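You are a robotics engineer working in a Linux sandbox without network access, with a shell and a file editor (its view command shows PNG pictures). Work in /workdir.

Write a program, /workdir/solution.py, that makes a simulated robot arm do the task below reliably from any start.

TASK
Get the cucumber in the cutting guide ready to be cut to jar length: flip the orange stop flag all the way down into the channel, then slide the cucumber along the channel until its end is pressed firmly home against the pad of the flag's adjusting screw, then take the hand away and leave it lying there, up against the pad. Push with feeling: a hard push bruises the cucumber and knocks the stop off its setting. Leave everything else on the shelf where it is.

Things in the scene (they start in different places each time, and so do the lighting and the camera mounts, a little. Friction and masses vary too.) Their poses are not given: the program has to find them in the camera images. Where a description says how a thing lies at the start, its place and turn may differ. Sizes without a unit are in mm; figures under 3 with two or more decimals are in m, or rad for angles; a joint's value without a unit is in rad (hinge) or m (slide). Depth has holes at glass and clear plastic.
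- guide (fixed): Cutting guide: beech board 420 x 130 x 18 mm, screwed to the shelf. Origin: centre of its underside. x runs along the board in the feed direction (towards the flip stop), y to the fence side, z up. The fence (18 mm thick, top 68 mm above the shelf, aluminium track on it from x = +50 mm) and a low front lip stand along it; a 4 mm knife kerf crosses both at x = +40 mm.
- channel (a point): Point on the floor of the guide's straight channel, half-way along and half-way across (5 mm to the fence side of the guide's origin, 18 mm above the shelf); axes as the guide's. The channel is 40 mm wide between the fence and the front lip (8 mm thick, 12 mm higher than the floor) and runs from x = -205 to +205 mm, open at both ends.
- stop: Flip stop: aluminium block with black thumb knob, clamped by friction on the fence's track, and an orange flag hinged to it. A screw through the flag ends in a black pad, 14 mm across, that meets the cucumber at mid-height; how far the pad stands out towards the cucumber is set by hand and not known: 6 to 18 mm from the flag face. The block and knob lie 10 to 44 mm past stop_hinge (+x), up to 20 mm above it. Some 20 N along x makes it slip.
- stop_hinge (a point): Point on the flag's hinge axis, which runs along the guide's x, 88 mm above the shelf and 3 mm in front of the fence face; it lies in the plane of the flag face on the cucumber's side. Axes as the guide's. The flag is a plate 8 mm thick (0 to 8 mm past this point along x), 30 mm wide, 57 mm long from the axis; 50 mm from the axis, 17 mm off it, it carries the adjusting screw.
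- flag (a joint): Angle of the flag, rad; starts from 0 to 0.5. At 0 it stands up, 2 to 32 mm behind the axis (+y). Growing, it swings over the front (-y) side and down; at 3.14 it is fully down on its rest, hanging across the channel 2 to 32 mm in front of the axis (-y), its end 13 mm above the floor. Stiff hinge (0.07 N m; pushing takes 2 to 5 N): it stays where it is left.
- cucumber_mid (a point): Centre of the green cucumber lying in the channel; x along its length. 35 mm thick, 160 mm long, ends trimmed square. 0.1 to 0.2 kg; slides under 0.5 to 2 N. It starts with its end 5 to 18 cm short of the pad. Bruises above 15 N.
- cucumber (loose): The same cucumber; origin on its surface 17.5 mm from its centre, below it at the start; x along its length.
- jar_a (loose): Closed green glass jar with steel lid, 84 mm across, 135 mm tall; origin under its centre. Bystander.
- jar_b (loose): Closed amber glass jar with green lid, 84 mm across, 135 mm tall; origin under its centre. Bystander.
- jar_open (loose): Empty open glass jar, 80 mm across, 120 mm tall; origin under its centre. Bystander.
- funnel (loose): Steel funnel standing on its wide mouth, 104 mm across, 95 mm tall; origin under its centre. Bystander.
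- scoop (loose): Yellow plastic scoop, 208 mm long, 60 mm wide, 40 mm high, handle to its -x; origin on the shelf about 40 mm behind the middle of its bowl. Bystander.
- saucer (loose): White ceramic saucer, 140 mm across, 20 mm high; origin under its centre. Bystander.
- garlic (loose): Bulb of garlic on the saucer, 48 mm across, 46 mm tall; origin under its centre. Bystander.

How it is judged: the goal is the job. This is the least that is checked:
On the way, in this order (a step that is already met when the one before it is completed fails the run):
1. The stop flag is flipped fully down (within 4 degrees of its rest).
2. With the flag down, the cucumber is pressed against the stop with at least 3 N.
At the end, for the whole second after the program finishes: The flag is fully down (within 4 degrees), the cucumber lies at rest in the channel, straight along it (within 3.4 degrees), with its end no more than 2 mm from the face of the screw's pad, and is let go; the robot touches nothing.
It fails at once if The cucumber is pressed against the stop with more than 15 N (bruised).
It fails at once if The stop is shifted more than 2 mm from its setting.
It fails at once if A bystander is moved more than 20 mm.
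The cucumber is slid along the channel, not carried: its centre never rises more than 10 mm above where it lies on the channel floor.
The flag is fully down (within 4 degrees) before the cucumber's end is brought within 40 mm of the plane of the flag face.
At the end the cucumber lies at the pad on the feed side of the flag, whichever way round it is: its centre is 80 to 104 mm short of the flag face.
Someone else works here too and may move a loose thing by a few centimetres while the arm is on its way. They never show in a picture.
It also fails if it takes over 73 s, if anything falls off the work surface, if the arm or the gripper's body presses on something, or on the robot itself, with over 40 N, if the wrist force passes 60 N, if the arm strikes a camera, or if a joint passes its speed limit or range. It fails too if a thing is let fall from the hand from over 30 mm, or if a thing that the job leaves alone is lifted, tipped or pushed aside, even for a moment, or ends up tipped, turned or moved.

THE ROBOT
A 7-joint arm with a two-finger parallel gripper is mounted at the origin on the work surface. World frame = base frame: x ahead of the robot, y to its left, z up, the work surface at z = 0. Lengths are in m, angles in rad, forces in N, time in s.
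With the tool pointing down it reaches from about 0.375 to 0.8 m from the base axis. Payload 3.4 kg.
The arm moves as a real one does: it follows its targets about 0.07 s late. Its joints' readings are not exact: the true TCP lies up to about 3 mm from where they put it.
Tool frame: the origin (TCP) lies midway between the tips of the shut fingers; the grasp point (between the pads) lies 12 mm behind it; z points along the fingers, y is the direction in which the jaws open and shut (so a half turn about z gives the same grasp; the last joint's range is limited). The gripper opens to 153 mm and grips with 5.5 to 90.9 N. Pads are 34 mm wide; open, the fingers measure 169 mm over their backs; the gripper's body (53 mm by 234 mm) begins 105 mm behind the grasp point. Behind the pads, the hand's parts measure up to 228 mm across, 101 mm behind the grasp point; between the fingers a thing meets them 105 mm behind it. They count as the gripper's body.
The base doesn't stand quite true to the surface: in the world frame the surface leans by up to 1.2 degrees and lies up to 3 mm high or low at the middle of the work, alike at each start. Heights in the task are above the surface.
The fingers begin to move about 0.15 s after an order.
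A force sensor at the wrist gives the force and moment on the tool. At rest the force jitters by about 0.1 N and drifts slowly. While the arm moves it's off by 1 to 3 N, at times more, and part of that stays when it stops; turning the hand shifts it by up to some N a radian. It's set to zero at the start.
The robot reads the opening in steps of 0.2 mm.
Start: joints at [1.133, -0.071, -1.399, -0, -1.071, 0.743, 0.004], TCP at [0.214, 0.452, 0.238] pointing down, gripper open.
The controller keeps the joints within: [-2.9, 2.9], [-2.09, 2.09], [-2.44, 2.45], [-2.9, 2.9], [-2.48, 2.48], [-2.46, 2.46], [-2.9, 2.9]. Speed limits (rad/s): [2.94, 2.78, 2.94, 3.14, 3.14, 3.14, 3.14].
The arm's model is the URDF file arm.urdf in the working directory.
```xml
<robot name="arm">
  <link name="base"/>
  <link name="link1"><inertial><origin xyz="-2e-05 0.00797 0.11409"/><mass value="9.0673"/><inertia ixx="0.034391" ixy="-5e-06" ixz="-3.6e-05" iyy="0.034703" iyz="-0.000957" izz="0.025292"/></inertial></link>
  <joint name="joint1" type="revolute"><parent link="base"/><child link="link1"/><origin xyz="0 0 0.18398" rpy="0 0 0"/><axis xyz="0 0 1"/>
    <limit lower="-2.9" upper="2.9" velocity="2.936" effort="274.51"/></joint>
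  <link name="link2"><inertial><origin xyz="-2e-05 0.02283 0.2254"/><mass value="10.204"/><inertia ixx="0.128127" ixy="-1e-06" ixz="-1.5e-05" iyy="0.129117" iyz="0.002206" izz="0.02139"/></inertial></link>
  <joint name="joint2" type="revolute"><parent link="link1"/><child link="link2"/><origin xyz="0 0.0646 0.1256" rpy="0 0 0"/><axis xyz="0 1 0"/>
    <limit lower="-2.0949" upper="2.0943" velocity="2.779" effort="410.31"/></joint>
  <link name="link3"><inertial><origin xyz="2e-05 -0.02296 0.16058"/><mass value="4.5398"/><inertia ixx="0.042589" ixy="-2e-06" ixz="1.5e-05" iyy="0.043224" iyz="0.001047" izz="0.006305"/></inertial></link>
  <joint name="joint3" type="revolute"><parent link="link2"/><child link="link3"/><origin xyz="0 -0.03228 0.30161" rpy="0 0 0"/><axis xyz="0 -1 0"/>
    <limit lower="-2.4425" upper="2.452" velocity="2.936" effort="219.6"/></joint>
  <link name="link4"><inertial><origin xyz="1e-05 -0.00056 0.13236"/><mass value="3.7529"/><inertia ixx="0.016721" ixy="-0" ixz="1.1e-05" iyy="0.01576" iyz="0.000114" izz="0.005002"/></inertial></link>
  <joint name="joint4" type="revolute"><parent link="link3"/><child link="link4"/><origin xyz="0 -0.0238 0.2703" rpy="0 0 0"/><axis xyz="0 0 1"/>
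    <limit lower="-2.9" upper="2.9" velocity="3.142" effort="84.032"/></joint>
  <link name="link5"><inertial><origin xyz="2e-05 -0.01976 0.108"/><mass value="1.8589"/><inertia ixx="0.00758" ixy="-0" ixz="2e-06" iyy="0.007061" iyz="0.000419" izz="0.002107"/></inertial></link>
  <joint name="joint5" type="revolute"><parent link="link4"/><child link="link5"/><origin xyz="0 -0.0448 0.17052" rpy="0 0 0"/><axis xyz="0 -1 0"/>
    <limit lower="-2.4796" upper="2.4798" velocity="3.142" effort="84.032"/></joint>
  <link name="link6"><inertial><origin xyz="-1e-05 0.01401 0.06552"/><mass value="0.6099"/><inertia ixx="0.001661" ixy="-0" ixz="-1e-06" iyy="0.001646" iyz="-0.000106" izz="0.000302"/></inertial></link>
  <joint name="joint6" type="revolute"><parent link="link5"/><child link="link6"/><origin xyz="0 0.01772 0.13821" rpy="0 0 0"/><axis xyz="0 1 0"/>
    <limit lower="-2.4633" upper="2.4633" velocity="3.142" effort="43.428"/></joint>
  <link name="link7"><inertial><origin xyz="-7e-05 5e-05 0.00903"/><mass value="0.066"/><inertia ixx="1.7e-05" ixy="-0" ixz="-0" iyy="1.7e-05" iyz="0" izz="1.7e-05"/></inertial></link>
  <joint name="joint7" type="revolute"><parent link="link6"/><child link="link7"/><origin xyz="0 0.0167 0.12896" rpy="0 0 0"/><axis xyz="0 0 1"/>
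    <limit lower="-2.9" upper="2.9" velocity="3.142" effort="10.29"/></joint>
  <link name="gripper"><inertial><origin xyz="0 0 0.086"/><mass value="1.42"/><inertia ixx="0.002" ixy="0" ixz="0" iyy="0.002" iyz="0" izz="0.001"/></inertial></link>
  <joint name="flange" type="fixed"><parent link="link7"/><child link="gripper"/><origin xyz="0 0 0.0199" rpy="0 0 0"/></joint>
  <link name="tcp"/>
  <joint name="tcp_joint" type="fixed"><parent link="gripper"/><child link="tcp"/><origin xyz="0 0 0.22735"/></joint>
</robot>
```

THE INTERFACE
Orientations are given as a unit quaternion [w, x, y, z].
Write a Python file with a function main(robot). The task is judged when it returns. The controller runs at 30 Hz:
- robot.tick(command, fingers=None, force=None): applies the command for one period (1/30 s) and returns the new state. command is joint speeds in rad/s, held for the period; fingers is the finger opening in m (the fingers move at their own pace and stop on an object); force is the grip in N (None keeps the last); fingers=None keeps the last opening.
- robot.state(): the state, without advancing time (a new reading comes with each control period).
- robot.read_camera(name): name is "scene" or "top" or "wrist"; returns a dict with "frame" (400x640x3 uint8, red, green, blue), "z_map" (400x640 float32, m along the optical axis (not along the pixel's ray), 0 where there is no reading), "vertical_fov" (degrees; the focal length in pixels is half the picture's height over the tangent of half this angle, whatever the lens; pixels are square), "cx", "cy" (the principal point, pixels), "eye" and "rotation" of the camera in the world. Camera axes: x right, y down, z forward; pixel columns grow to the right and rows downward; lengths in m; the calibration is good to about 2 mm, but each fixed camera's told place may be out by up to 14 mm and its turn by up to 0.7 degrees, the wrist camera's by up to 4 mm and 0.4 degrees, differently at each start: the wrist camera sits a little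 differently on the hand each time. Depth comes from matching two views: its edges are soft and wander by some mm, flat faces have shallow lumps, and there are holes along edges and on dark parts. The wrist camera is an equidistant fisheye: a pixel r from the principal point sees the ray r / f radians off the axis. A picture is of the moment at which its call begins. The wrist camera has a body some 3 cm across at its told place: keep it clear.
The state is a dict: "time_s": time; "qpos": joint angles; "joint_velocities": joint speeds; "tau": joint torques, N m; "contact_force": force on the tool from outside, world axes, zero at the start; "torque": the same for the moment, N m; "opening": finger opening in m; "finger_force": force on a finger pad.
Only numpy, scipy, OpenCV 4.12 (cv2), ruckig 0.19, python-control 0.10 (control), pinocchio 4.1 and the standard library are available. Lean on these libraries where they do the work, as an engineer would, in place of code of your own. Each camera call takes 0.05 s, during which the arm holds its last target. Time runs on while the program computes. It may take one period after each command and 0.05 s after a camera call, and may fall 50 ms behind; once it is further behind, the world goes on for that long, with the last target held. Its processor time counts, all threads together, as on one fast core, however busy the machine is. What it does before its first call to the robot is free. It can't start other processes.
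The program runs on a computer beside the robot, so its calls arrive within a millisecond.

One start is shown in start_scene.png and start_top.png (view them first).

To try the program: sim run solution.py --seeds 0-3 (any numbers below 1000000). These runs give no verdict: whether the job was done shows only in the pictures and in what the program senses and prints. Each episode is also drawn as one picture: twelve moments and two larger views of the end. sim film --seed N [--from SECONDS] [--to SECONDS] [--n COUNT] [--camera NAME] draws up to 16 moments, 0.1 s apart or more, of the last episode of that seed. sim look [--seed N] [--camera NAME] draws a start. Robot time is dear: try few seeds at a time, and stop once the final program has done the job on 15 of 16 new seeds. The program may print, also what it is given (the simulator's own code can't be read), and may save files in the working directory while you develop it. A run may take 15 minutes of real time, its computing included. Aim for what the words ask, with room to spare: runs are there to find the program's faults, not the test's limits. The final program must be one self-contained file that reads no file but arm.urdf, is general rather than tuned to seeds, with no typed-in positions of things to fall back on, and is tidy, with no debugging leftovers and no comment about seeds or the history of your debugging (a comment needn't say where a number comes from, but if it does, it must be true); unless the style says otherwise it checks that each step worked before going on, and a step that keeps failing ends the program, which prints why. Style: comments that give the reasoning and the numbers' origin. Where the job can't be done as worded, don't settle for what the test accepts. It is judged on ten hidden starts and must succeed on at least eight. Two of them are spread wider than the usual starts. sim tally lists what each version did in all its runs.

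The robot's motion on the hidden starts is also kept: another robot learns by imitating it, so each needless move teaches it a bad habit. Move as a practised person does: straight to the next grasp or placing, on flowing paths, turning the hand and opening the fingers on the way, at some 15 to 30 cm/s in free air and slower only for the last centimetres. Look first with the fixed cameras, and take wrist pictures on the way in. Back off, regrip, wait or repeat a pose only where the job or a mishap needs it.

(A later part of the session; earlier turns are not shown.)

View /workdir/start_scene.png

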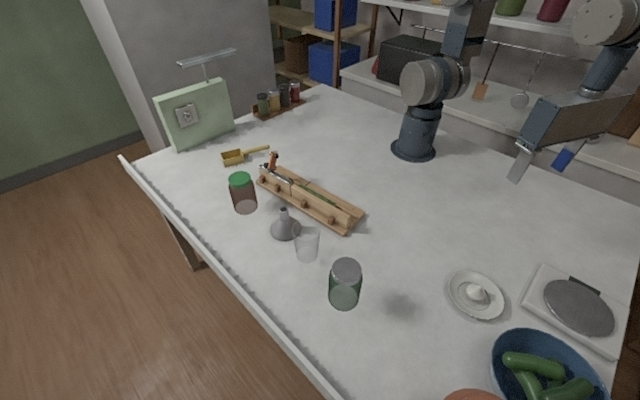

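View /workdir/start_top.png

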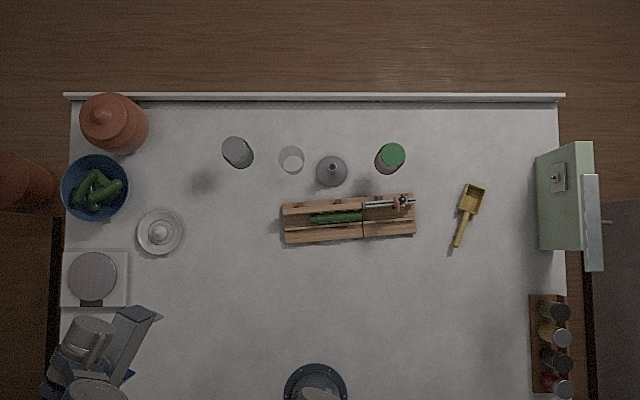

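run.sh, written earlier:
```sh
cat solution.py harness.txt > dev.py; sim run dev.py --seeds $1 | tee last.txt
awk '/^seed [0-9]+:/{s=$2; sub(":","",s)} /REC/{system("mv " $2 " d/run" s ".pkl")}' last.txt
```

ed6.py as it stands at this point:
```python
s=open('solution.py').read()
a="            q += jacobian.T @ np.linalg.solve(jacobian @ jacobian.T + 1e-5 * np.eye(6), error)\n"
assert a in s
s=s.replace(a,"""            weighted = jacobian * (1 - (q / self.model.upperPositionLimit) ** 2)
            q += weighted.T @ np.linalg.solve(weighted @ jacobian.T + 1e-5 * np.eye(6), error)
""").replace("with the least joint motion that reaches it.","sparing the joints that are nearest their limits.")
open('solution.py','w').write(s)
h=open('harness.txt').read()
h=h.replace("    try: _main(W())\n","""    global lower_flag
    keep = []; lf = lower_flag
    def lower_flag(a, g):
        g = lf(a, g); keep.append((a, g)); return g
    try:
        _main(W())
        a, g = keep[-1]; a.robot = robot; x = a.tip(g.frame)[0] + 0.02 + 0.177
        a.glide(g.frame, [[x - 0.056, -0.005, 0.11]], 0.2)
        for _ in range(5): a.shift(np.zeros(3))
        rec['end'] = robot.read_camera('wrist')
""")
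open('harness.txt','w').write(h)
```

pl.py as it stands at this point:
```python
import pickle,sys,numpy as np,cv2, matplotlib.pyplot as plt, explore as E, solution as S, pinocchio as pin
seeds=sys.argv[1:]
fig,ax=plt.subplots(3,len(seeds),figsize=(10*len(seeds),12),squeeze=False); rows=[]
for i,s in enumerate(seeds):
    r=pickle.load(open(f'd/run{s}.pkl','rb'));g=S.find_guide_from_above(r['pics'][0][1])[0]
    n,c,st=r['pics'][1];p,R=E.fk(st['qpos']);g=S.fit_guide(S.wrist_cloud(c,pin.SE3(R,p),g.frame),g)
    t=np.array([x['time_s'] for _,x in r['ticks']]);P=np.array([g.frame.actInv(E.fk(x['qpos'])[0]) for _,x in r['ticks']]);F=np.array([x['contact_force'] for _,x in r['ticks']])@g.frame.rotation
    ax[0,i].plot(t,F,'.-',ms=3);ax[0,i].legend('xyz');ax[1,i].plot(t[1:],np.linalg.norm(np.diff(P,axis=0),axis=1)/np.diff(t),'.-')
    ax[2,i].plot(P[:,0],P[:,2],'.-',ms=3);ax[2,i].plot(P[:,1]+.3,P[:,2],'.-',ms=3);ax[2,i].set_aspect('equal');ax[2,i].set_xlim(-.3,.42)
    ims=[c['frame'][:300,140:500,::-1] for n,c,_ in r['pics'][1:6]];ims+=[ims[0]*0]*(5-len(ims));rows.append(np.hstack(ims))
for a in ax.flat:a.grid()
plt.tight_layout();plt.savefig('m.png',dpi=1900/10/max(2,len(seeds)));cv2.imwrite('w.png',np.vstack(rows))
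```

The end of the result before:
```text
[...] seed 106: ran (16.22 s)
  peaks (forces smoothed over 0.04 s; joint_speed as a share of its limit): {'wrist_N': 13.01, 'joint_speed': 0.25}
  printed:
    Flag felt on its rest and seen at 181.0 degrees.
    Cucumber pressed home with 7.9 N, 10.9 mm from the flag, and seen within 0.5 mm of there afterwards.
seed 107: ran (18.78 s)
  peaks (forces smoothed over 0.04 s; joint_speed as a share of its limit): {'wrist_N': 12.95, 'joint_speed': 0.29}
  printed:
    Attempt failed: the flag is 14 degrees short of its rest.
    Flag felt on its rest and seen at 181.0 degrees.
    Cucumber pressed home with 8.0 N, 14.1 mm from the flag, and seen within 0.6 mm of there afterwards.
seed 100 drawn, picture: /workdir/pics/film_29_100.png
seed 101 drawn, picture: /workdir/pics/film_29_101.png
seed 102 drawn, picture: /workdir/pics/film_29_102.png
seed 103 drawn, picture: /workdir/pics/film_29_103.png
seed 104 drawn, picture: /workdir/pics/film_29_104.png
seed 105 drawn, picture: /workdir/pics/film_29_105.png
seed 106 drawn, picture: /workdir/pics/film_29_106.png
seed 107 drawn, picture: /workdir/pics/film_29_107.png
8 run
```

```bash
cd /workdir; python3 - <<'E'
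h=open('harness.txt').read()
a=h.index("        a, g = keep");b=h.index("    finally")
open('harness.txt','w').write(h[:a]+h[b:]+"\nATTEMPTS = 1\n")
E
bash run.sh 102 ; bash run.sh 107; python3 pl.py 102 107; cat > t5.py <<'E'
import pickle,sys,numpy as np, solution as S, pinocchio as pin, explore as E
np.set_printoptions(precision=1,suppress=True,linewidth=150)
for s in sys.argv[1:]:
    r=pickle.load(open(f'd/run{s}.pkl','rb'));g0,gap=S.find_guide_from_above(r['pics'][0][1])
    cl=lambda k,fr:S.wrist_cloud(r['pics'][k][1],pin.SE3(*E.fk(r['pics'][k][2]['qpos'])[::-1]),fr)
    g=S.fit_guide(cl(1,g0.frame),g0);g2=S.fit_guide(cl(2,g.frame),g);print(s,g.flag_angle,g2.flag_angle,g.frame.actInv(g2.frame).translation*1000)
    q=r['pics'][0][2]['qpos'].copy();home=S.tip_on_flag(g,np.pi);t2=r['pics'][2][2]['time_s']
    for c,st in r['ticks']:
        q=q+c/30
        if t2-2.1<st['time_s']<t2-.3: print(round(st['time_s'],2),(g.frame.actInv(E.fk(q)[0])-home)*1000,(g.frame.actInv(E.fk(st['qpos'])[0])-home)*1000,st['contact_force']@g.frame.rotation)
E
python3 t5.py 102 107
```

View /workdir/w.png

```text
seed 102: ran (9.35 s)
  peaks (forces smoothed over 0.04 s; joint_speed as a share of its limit): {'wrist_N': 12.01, 'joint_speed': 0.38}
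  printed:
    Attempt failed: the flag is 12 degrees short of its rest.
    Stopped: the same step failed 1 times.
    REC d/r_470841.pkl
seed 102 drawn, picture: /workdir/pics/film_30_102.png
1 run
seed 107: ran (9.12 s)
  peaks (forces smoothed over 0.04 s; joint_speed as a share of its limit): {'wrist_N': 12.95, 'joint_speed': 0.29}
  printed:
    Attempt failed: the flag is 14 degrees short of its rest.
    Stopped: the same step failed 1 times.
    REC d/r_459001.pkl
seed 107 drawn, picture: /workdir/pics/film_31_107.png
1 run
102 0.23201231881694317 2.9324828620264785 [ 0.  -0.8  0.4]
4.77 [  0.  -13.6  59.6] [ -0.2 -10.9  66.5] [-0.3  0.6  1.7]
4.8 [  0.  -14.7  55.8] [ -0.2 -12.6  62.7] [-0.3  1.   0.9]
4.83 [  0.  -15.6  52. ] [ -0.2 -13.8  58.9] [-0.9  1.5  0.9]
4.87 [  0.  -16.3  48.1] [ -0.2 -14.9  55.1] [-1.5  0.8  2.6]
4.9 [  0.  -16.8  44.2] [ -0.1 -15.8  51.3] [-0.8  0.5  2.9]
4.93 [  0.  -17.   40.2] [ -0.  -16.5  47.5] [-0.3  0.7  1.9]
4.97 [  0.  -16.9  36.3] [  0.  -17.   43.6] [-1.   1.4  2.6]
5.0 [  0.  -16.5  32.3] [  0.1 -17.5  39.6] [ 0.1 -0.3  1.6]
5.03 [  0.  -15.7  28.5] [  0.1 -17.6  35.6] [-0.  -1.4  1.9]
5.07 [  0.  -14.7  24.7] [  0.1 -17.2  31.6] [-0.  -1.8  1.3]
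5.1 [  0.  -13.5  20.9] [  0.  -16.4  27.6] [-0.5 -1.2  1.9]
5.13 [  0.  -12.5  17.2] [  0.1 -15.2  23.8] [-0.8 -1.   3.2]
5.17 [  0.  -11.5  13.7] [  0.1 -14.   19.9] [-0.4  0.   2.2]
5.2 [  0.  -10.4  10.7] [  0.1 -12.9  16.2] [0.2 0.  1.5]
5.23 [ 0.  -9.3  8.3] [  0.1 -11.9  12.6] [0.3 0.8 1. ]
5.27 [ 0.  -8.2  6.6] [  0.1 -11.    9.4] [-0.3  0.2  0. ]
5.3 [ 0.  -7.3  5.6] [  0.1 -10.4   6.6] [-0.6 -0.3 -0.8]
5.33 [ 0.  -6.6  4.9] [ 0.1 -9.7  4.5] [-0.3  0.1  0. ]
5.37 [ 0.  -6.1  4.4] [ 0.1 -9.   3.2] [-0.3 -0.   0.1]
5.4 [ 0.  -5.7  4.1] [ 0.1 -8.4  2.4] [-0.6  0.   0.1]
5.43 [ 0.  -5.3  3.8] [ 0.1 -7.8  2.2] [ 0.  -1.7 -0.9]
5.47 [ 0.  -4.9  3.5] [ 0.1 -7.4  2.2] [-0.2 -3.1 -2.1]
5.5 [ 0.  -4.4  3.2] [ 0.  -6.8  2.4] [-0.5 -3.5 -2.2]
5.53 [ 0.  -4.1  3. ] [ 0.  -6.2  2.6] [-0.4 -3.4 -2.3]
5.57 [ 0.  -3.7  2.7] [-0.  -5.4  2.8] [-0.4 -3.4 -2.5]
5.6 [ 0.  -3.3  2.4] [-0.1 -4.7  2.9] [ 0.9 -3.8 -2.5]
5.63 [ 0.  -2.9  2.1] [-0.1 -4.1  2.9] [ 0.8 -3.7 -2.6]
5.67 [ 0.  -2.5  1.8] [-0.1 -3.6  2.7] [ 0.1 -3.6 -2.3]
5.7 [ 0.  -2.1  1.5] [-0.1 -3.1  2.4] [ 0.1 -3.3 -2.2]
5.73 [ 0.  -1.7  1.3] [-0.1 -2.6  2.1] [ 0.1 -3.4 -2.3]
5.77 [ 0.  -1.3  1. ] [-0.1 -2.2  1.8] [ 0.5 -3.4 -2.6]
5.8 [ 0.  -0.9  0.7] [-0.1 -1.8  1.5] [ 0.2 -3.3 -3. ]
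5.83 [ 0.  -0.5  0.4] [-0.1 -1.3  1.1] [ 0.7 -3.3 -2.6]
5.87 [ 0.  -0.1  0.1] [-0.1 -0.9  0.8] [ 0.6 -3.7 -2.5]
5.9 [ 0.   0.3 -0.2] [-0.1 -0.5  0.4] [ 1.1 -3.  -2.3]
5.93 [ 0.   0.7 -0.5] [-0.1 -0.   0.2] [ 1.1 -3.1 -2.6]
5.97 [ 0.   1.1 -0.8] [-0.1  0.2 -0.2] [ 0.8 -5.4  1.6]
6.0 [ 0.   1.2 -0.9] [-0.1  0.4 -0.4] [ 0.4 -7.7  5.8]
6.03 [ 0.   1.  -0.7] [-0.   0.5 -0.6] [ 0.1 -8.8  8.8]
6.07 [ 0.   0.7 -0.5] [-0.   0.5 -0.6] [-0.4 -9.5  8.5]
6.1 [-0.2  0.4 -0.2] [-0.   0.5 -0.5] [ 0.1 -9.2  6.3]
6.13 [-0.4  0.1  0.3] [-0.   0.4 -0.3] [ 0.2 -8.2  3. ]
6.17 [-0.8 -0.4  0.9] [-0.   0.2 -0.1] [ 0.5 -6.8 -0.8]
6.2 [-1.4 -1.1  1.9] [-0.1 -0.   0.3] [ 0.4 -4.2 -3.9]
6.23 [-2.2 -2.1  3.3] [-0.1 -0.1  1. ] [ 0.9 -2.8 -2.5]
6.27 [-3.4 -3.5  5.1] [-0.4 -0.3  2. ] [ 0.6 -0.6 -1.4]
6.3 [-5.  -5.1  7.5] [-1.1 -0.6  3.6] [ 0.7 -0.2 -0.9]
6.33 [-7.1 -6.8 10.3] [-2.2 -1.6  5.6] [ 0.5  1.  -1.8]
6.37 [-9.9 -8.5 13.5] [-3.8 -3.3  8. ] [ 0.3  0.5 -1.1]
6.4 [-13.6  -9.7  16.8] [-6.1 -5.3 10.8] [ 0.3 -0.4 -1.3]
6.43 [-18.1 -10.4  20.1] [-8.9 -7.1 14. ] [ 2.7 -0.4 -1.4]
6.47 [-23.1 -10.4  23.1] [-12.5  -8.5  17.3] [ 2.6 -0.9 -1.6]
6.5 [-28.4  -9.8  25.8] [-17.   -9.1  20.9] [ 1.8 -0.6 -0.2]
6.53 [-33.9  -8.9  28.1] [-22.1  -9.   24.3] [1.9 0.3 0.9]
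107 0.04147176034190023 2.8944049927796742 [ 0.  -1.4  0.8]
4.57 [-0.  -9.  70.4] [ 0.2 -5.6 76.7] [-1.5  0.6  0. ]
4.6 [ -0.  -10.7  66.8] [ 0.3 -7.7 73.2] [-0.9  0.2  0.9]
4.63 [ -0.  -12.2  63.2] [ 0.3 -9.6 69.7] [0.2 0.8 0.4]
4.67 [ -0.  -13.6  59.5] [  0.3 -11.3  66. ] [-0.7  0.2  2.6]
4.7 [ -0.  -14.7  55.7] [  0.2 -13.   62.2] [-0.3 -1.1  0.6]
4.73 [ -0.  -15.7  51.9] [  0.2 -14.5  58.5] [ 0.2 -1.6  1.1]
4.77 [ -0.  -16.3  48. ] [  0.2 -15.5  54.8] [-1.2 -2.5  1.6]
4.8 [ -0.  -16.8  44.1] [  0.2 -16.3  51.1] [-0.8 -1.8  2.4]
4.83 [ -0.  -17.   40.2] [  0.2 -16.8  47.3] [-1.4 -1.8  2.3]
4.87 [ -0.  -16.9  36.3] [  0.1 -17.2  43.5] [-1.5 -1.7  3.5]
4.9 [ -0.  -16.6  32.3] [  0.1 -17.3  39.6] [-1.1 -1.9  2.8]
4.93 [ -0.  -15.8  28.5] [  0.1 -17.3  35.7] [-1.1 -2.2  2.6]
4.97 [ -0.  -14.7  24.7] [  0.1 -17.   31.7] [-1.3 -1.5  2.5]
5.0 [ -0.  -13.4  21. ] [  0.2 -16.3  27.7] [-0.6 -2.2  2.1]
5.03 [ -0.  -12.1  17.4] [  0.3 -15.2  23.9] [-0.6 -1.9  0.9]
5.07 [ -0. -11.  14.] [  0.2 -13.9  20. ] [-1.  -2.2  1.7]
5.1 [ -0.  -10.1  10.9] [  0.1 -12.5  16.4] [-1.1 -2.   1.7]
5.13 [-0.  -9.1  8.5] [ -0.1 -11.3  12.9] [-0.7 -1.1  0.8]
5.17 [-0.  -8.1  6.7] [ -0.3 -10.3   9.7] [-1.4 -1.2  0.3]
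5.2 [-0.  -7.2  5.6] [-0.7 -9.6  7. ] [-1.3 -1.4 -0. ]
5.23 [-0.  -6.6  4.9] [-1.  -9.   4.9] [-1.6 -1.9  0.1]
5.27 [-0.  -6.1  4.4] [-1.2 -8.3  3.5] [-1.5 -1.6  0.5]
5.3 [-0.  -5.7  4.1] [-1.3 -7.6  2.8] [-1. -2.  0.]
5.33 [-0.  -5.3  3.8] [-1.2 -7.1  2.5] [-0.9 -2.7 -1.1]
5.37 [-0.  -4.9  3.5] [-1.1 -6.8  2.4] [-1.8 -4.3 -2.7]
5.4 [-0.  -4.4  3.2] [-1.1 -6.7  2.4] [-2.2 -5.6 -3.8]
5.43 [-0.  -4.1  3. ] [-1.1 -6.6  2.5] [-2.6 -6.5 -4.7]
5.47 [-0.  -3.7  2.7] [-1.  -6.3  2.4] [-2.7 -6.  -3.9]
5.5 [-0.  -3.3  2.4] [-0.9 -5.7  2.3] [-2.1 -5.8 -3.8]
5.53 [-0.  -3.   2.2] [-0.8 -5.1  2.3] [-1.8 -6.2 -3.8]
5.57 [-0.  -2.6  1.9] [-0.7 -4.6  2.1] [-2.2 -6.4 -3.9]
5.6 [-0.  -2.3  1.7] [-0.6 -4.1  1.9] [-2.5 -6.2 -4.5]
5.63 [-0.  -1.9  1.4] [-0.5 -3.7  1.7] [-2.7 -6.4 -4.5]
5.67 [-0.  -1.6  1.1] [-0.5 -3.3  1.5] [-2.3 -6.3 -4.7]
5.7 [-0.  -1.2  0.9] [-0.5 -2.9  1.2] [-1.9 -5.8 -4.6]
5.73 [-0.  -0.8  0.6] [-0.4 -2.4  1. ] [-2.2 -6.  -4.4]
5.77 [-0.  -0.4  0.3] [-0.4 -2.1  0.6] [-2.1 -8.8 -1. ]
5.8 [-0.  -0.3  0.2] [-0.4 -1.9  0.4] [ -2.3 -10.6   3.3]
5.83 [-0.  -0.5  0.4] [-0.4 -1.8  0.2] [ -3.  -12.2   6.6]
5.87 [-0.  -0.9  0.6] [-0.4 -1.7  0.2] [ -3.5 -12.9   6.8]
5.9 [-0.2 -1.2  1. ] [-0.4 -1.8  0.3] [ -3.2 -12.4   4.2]
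5.93 [-0.5 -1.6  1.5] [-0.4 -1.9  0.5] [ -3.  -10.1   0.4]
5.97 [-0.9 -2.1  2.1] [-0.4 -2.1  0.8] [-2.5 -7.5 -4.4]
6.0 [-1.6 -2.9  3.1] [-0.4 -2.3  1.3] [-1.8 -5.8 -4.8]
6.03 [-2.5 -4.1  4.4] [-0.4 -2.3  2. ] [-1.2 -4.5 -4.3]
6.07 [-3.7 -5.5  6.3] [-0.6 -2.5  3.1] [-0.7 -2.6 -2.7]
6.1 [-5.4 -7.3  8.6] [-1.1 -2.7  4.7] [-0.6 -0.7 -1.1]
6.13 [-7.6 -9.1 11.3] [-2.3 -3.7  6.8] [-0.6  0.2 -1.5]
6.17 [-10.6 -10.9  14.4] [-4.1 -5.4  9.2] [-0.6  0.  -2.3]
6.2 [-14.4 -12.1  17.6] [-6.3 -7.4 12. ] [ 0.6 -1.1 -1.8]
6.23 [-19.  -12.6  20.8] [-9.2 -9.2 15.2] [-0.4 -1.3 -0.4]
6.27 [-24.1 -12.4  23.7] [-12.7 -10.5  18.6] [-1.7 -2.3 -0.1]
6.3 [-29.4 -11.6  26.2] [-16.9 -11.   22.1] [-0.6 -3.7  0.2]
```

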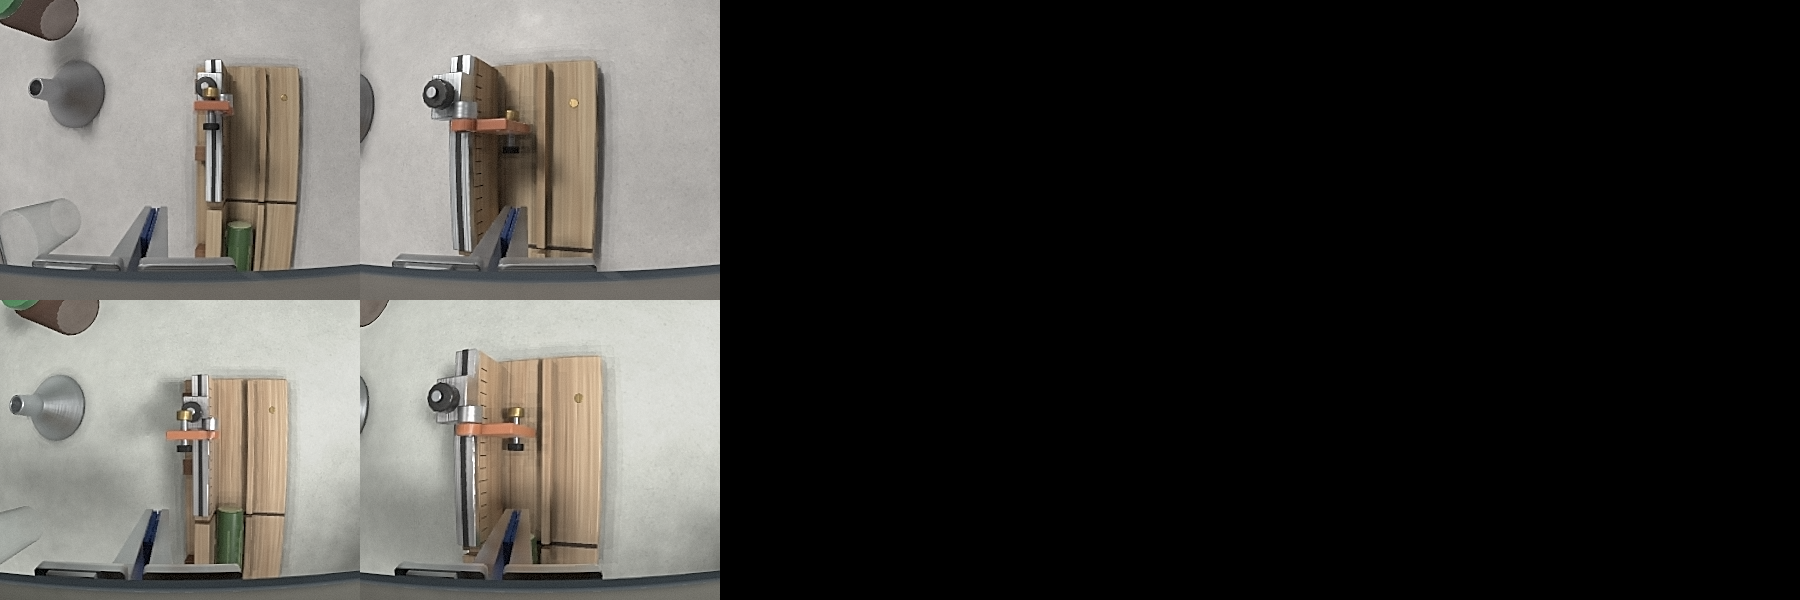

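```bash
cd /workdir; cat > t6.py <<'E'
import pickle,sys,numpy as np, solution as S, pinocchio as pin, explore as E, matplotlib.pyplot as plt
seeds=[102,107,4,0]
fig,ax=plt.subplots(4,len(seeds),figsize=(20,18))
pd=S.plate_distance
for i,s in enumerate(seeds):
    r=pickle.load(open(f'd/run{s}.pkl','rb'));g0,gap=S.find_guide_from_above(r['pics'][0][1])
    cl=lambda k,fr:S.wrist_cloud(r['pics'][k][1],pin.SE3(*E.fk(r['pics'][k][2]['qpos'])[::-1]),fr)
    g=g0
    for k in (1,2):
        P=[];S.plate_distance=lambda p,*a:(P.append(p),pd(p,*a))[1]
        c=cl(k,g.frame);g=S.fit_guide(c,g);p=P[0];a=ax[2*k-2,i];a.scatter(p[:,1],p[:,2],c=(p[:,0]-g.flag_x)*1000,vmin=-4,vmax=12,cmap='turbo',s=12);a.set_aspect('equal')
        for an in [g.flag_angle]+[np.pi]*(k-1):
            al,ac=S.flag_axes(an);B=np.array([[0,.022,.088]+al*u+ac*v for u,v in((-.008,.002),(.057,.002),(.057,.032),(-.008,.032),(-.008,.002))]);a.plot(B[:,1],B[:,2])
        a.set_title(f'{s} {g.flag_angle:.2f} eye {np.round((g.frame.actInv(c.eye)-[g.flag_x,0,0])*1000)}')
        A=g.flag_angle+np.linspace(-.5,.5,50)
        for dx in (-.003,-.0015,0,.0015,.003): ax[2*k-1,i].plot(A,[np.log1p((pd(p,g.flag_x+dx,x)/.001)**2).mean() for x in A],label=str(dx))
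ax[1,0].legend();plt.tight_layout();plt.savefig('m.png',dpi=85)
E
python3 t6.py
```

View /workdir/m.png

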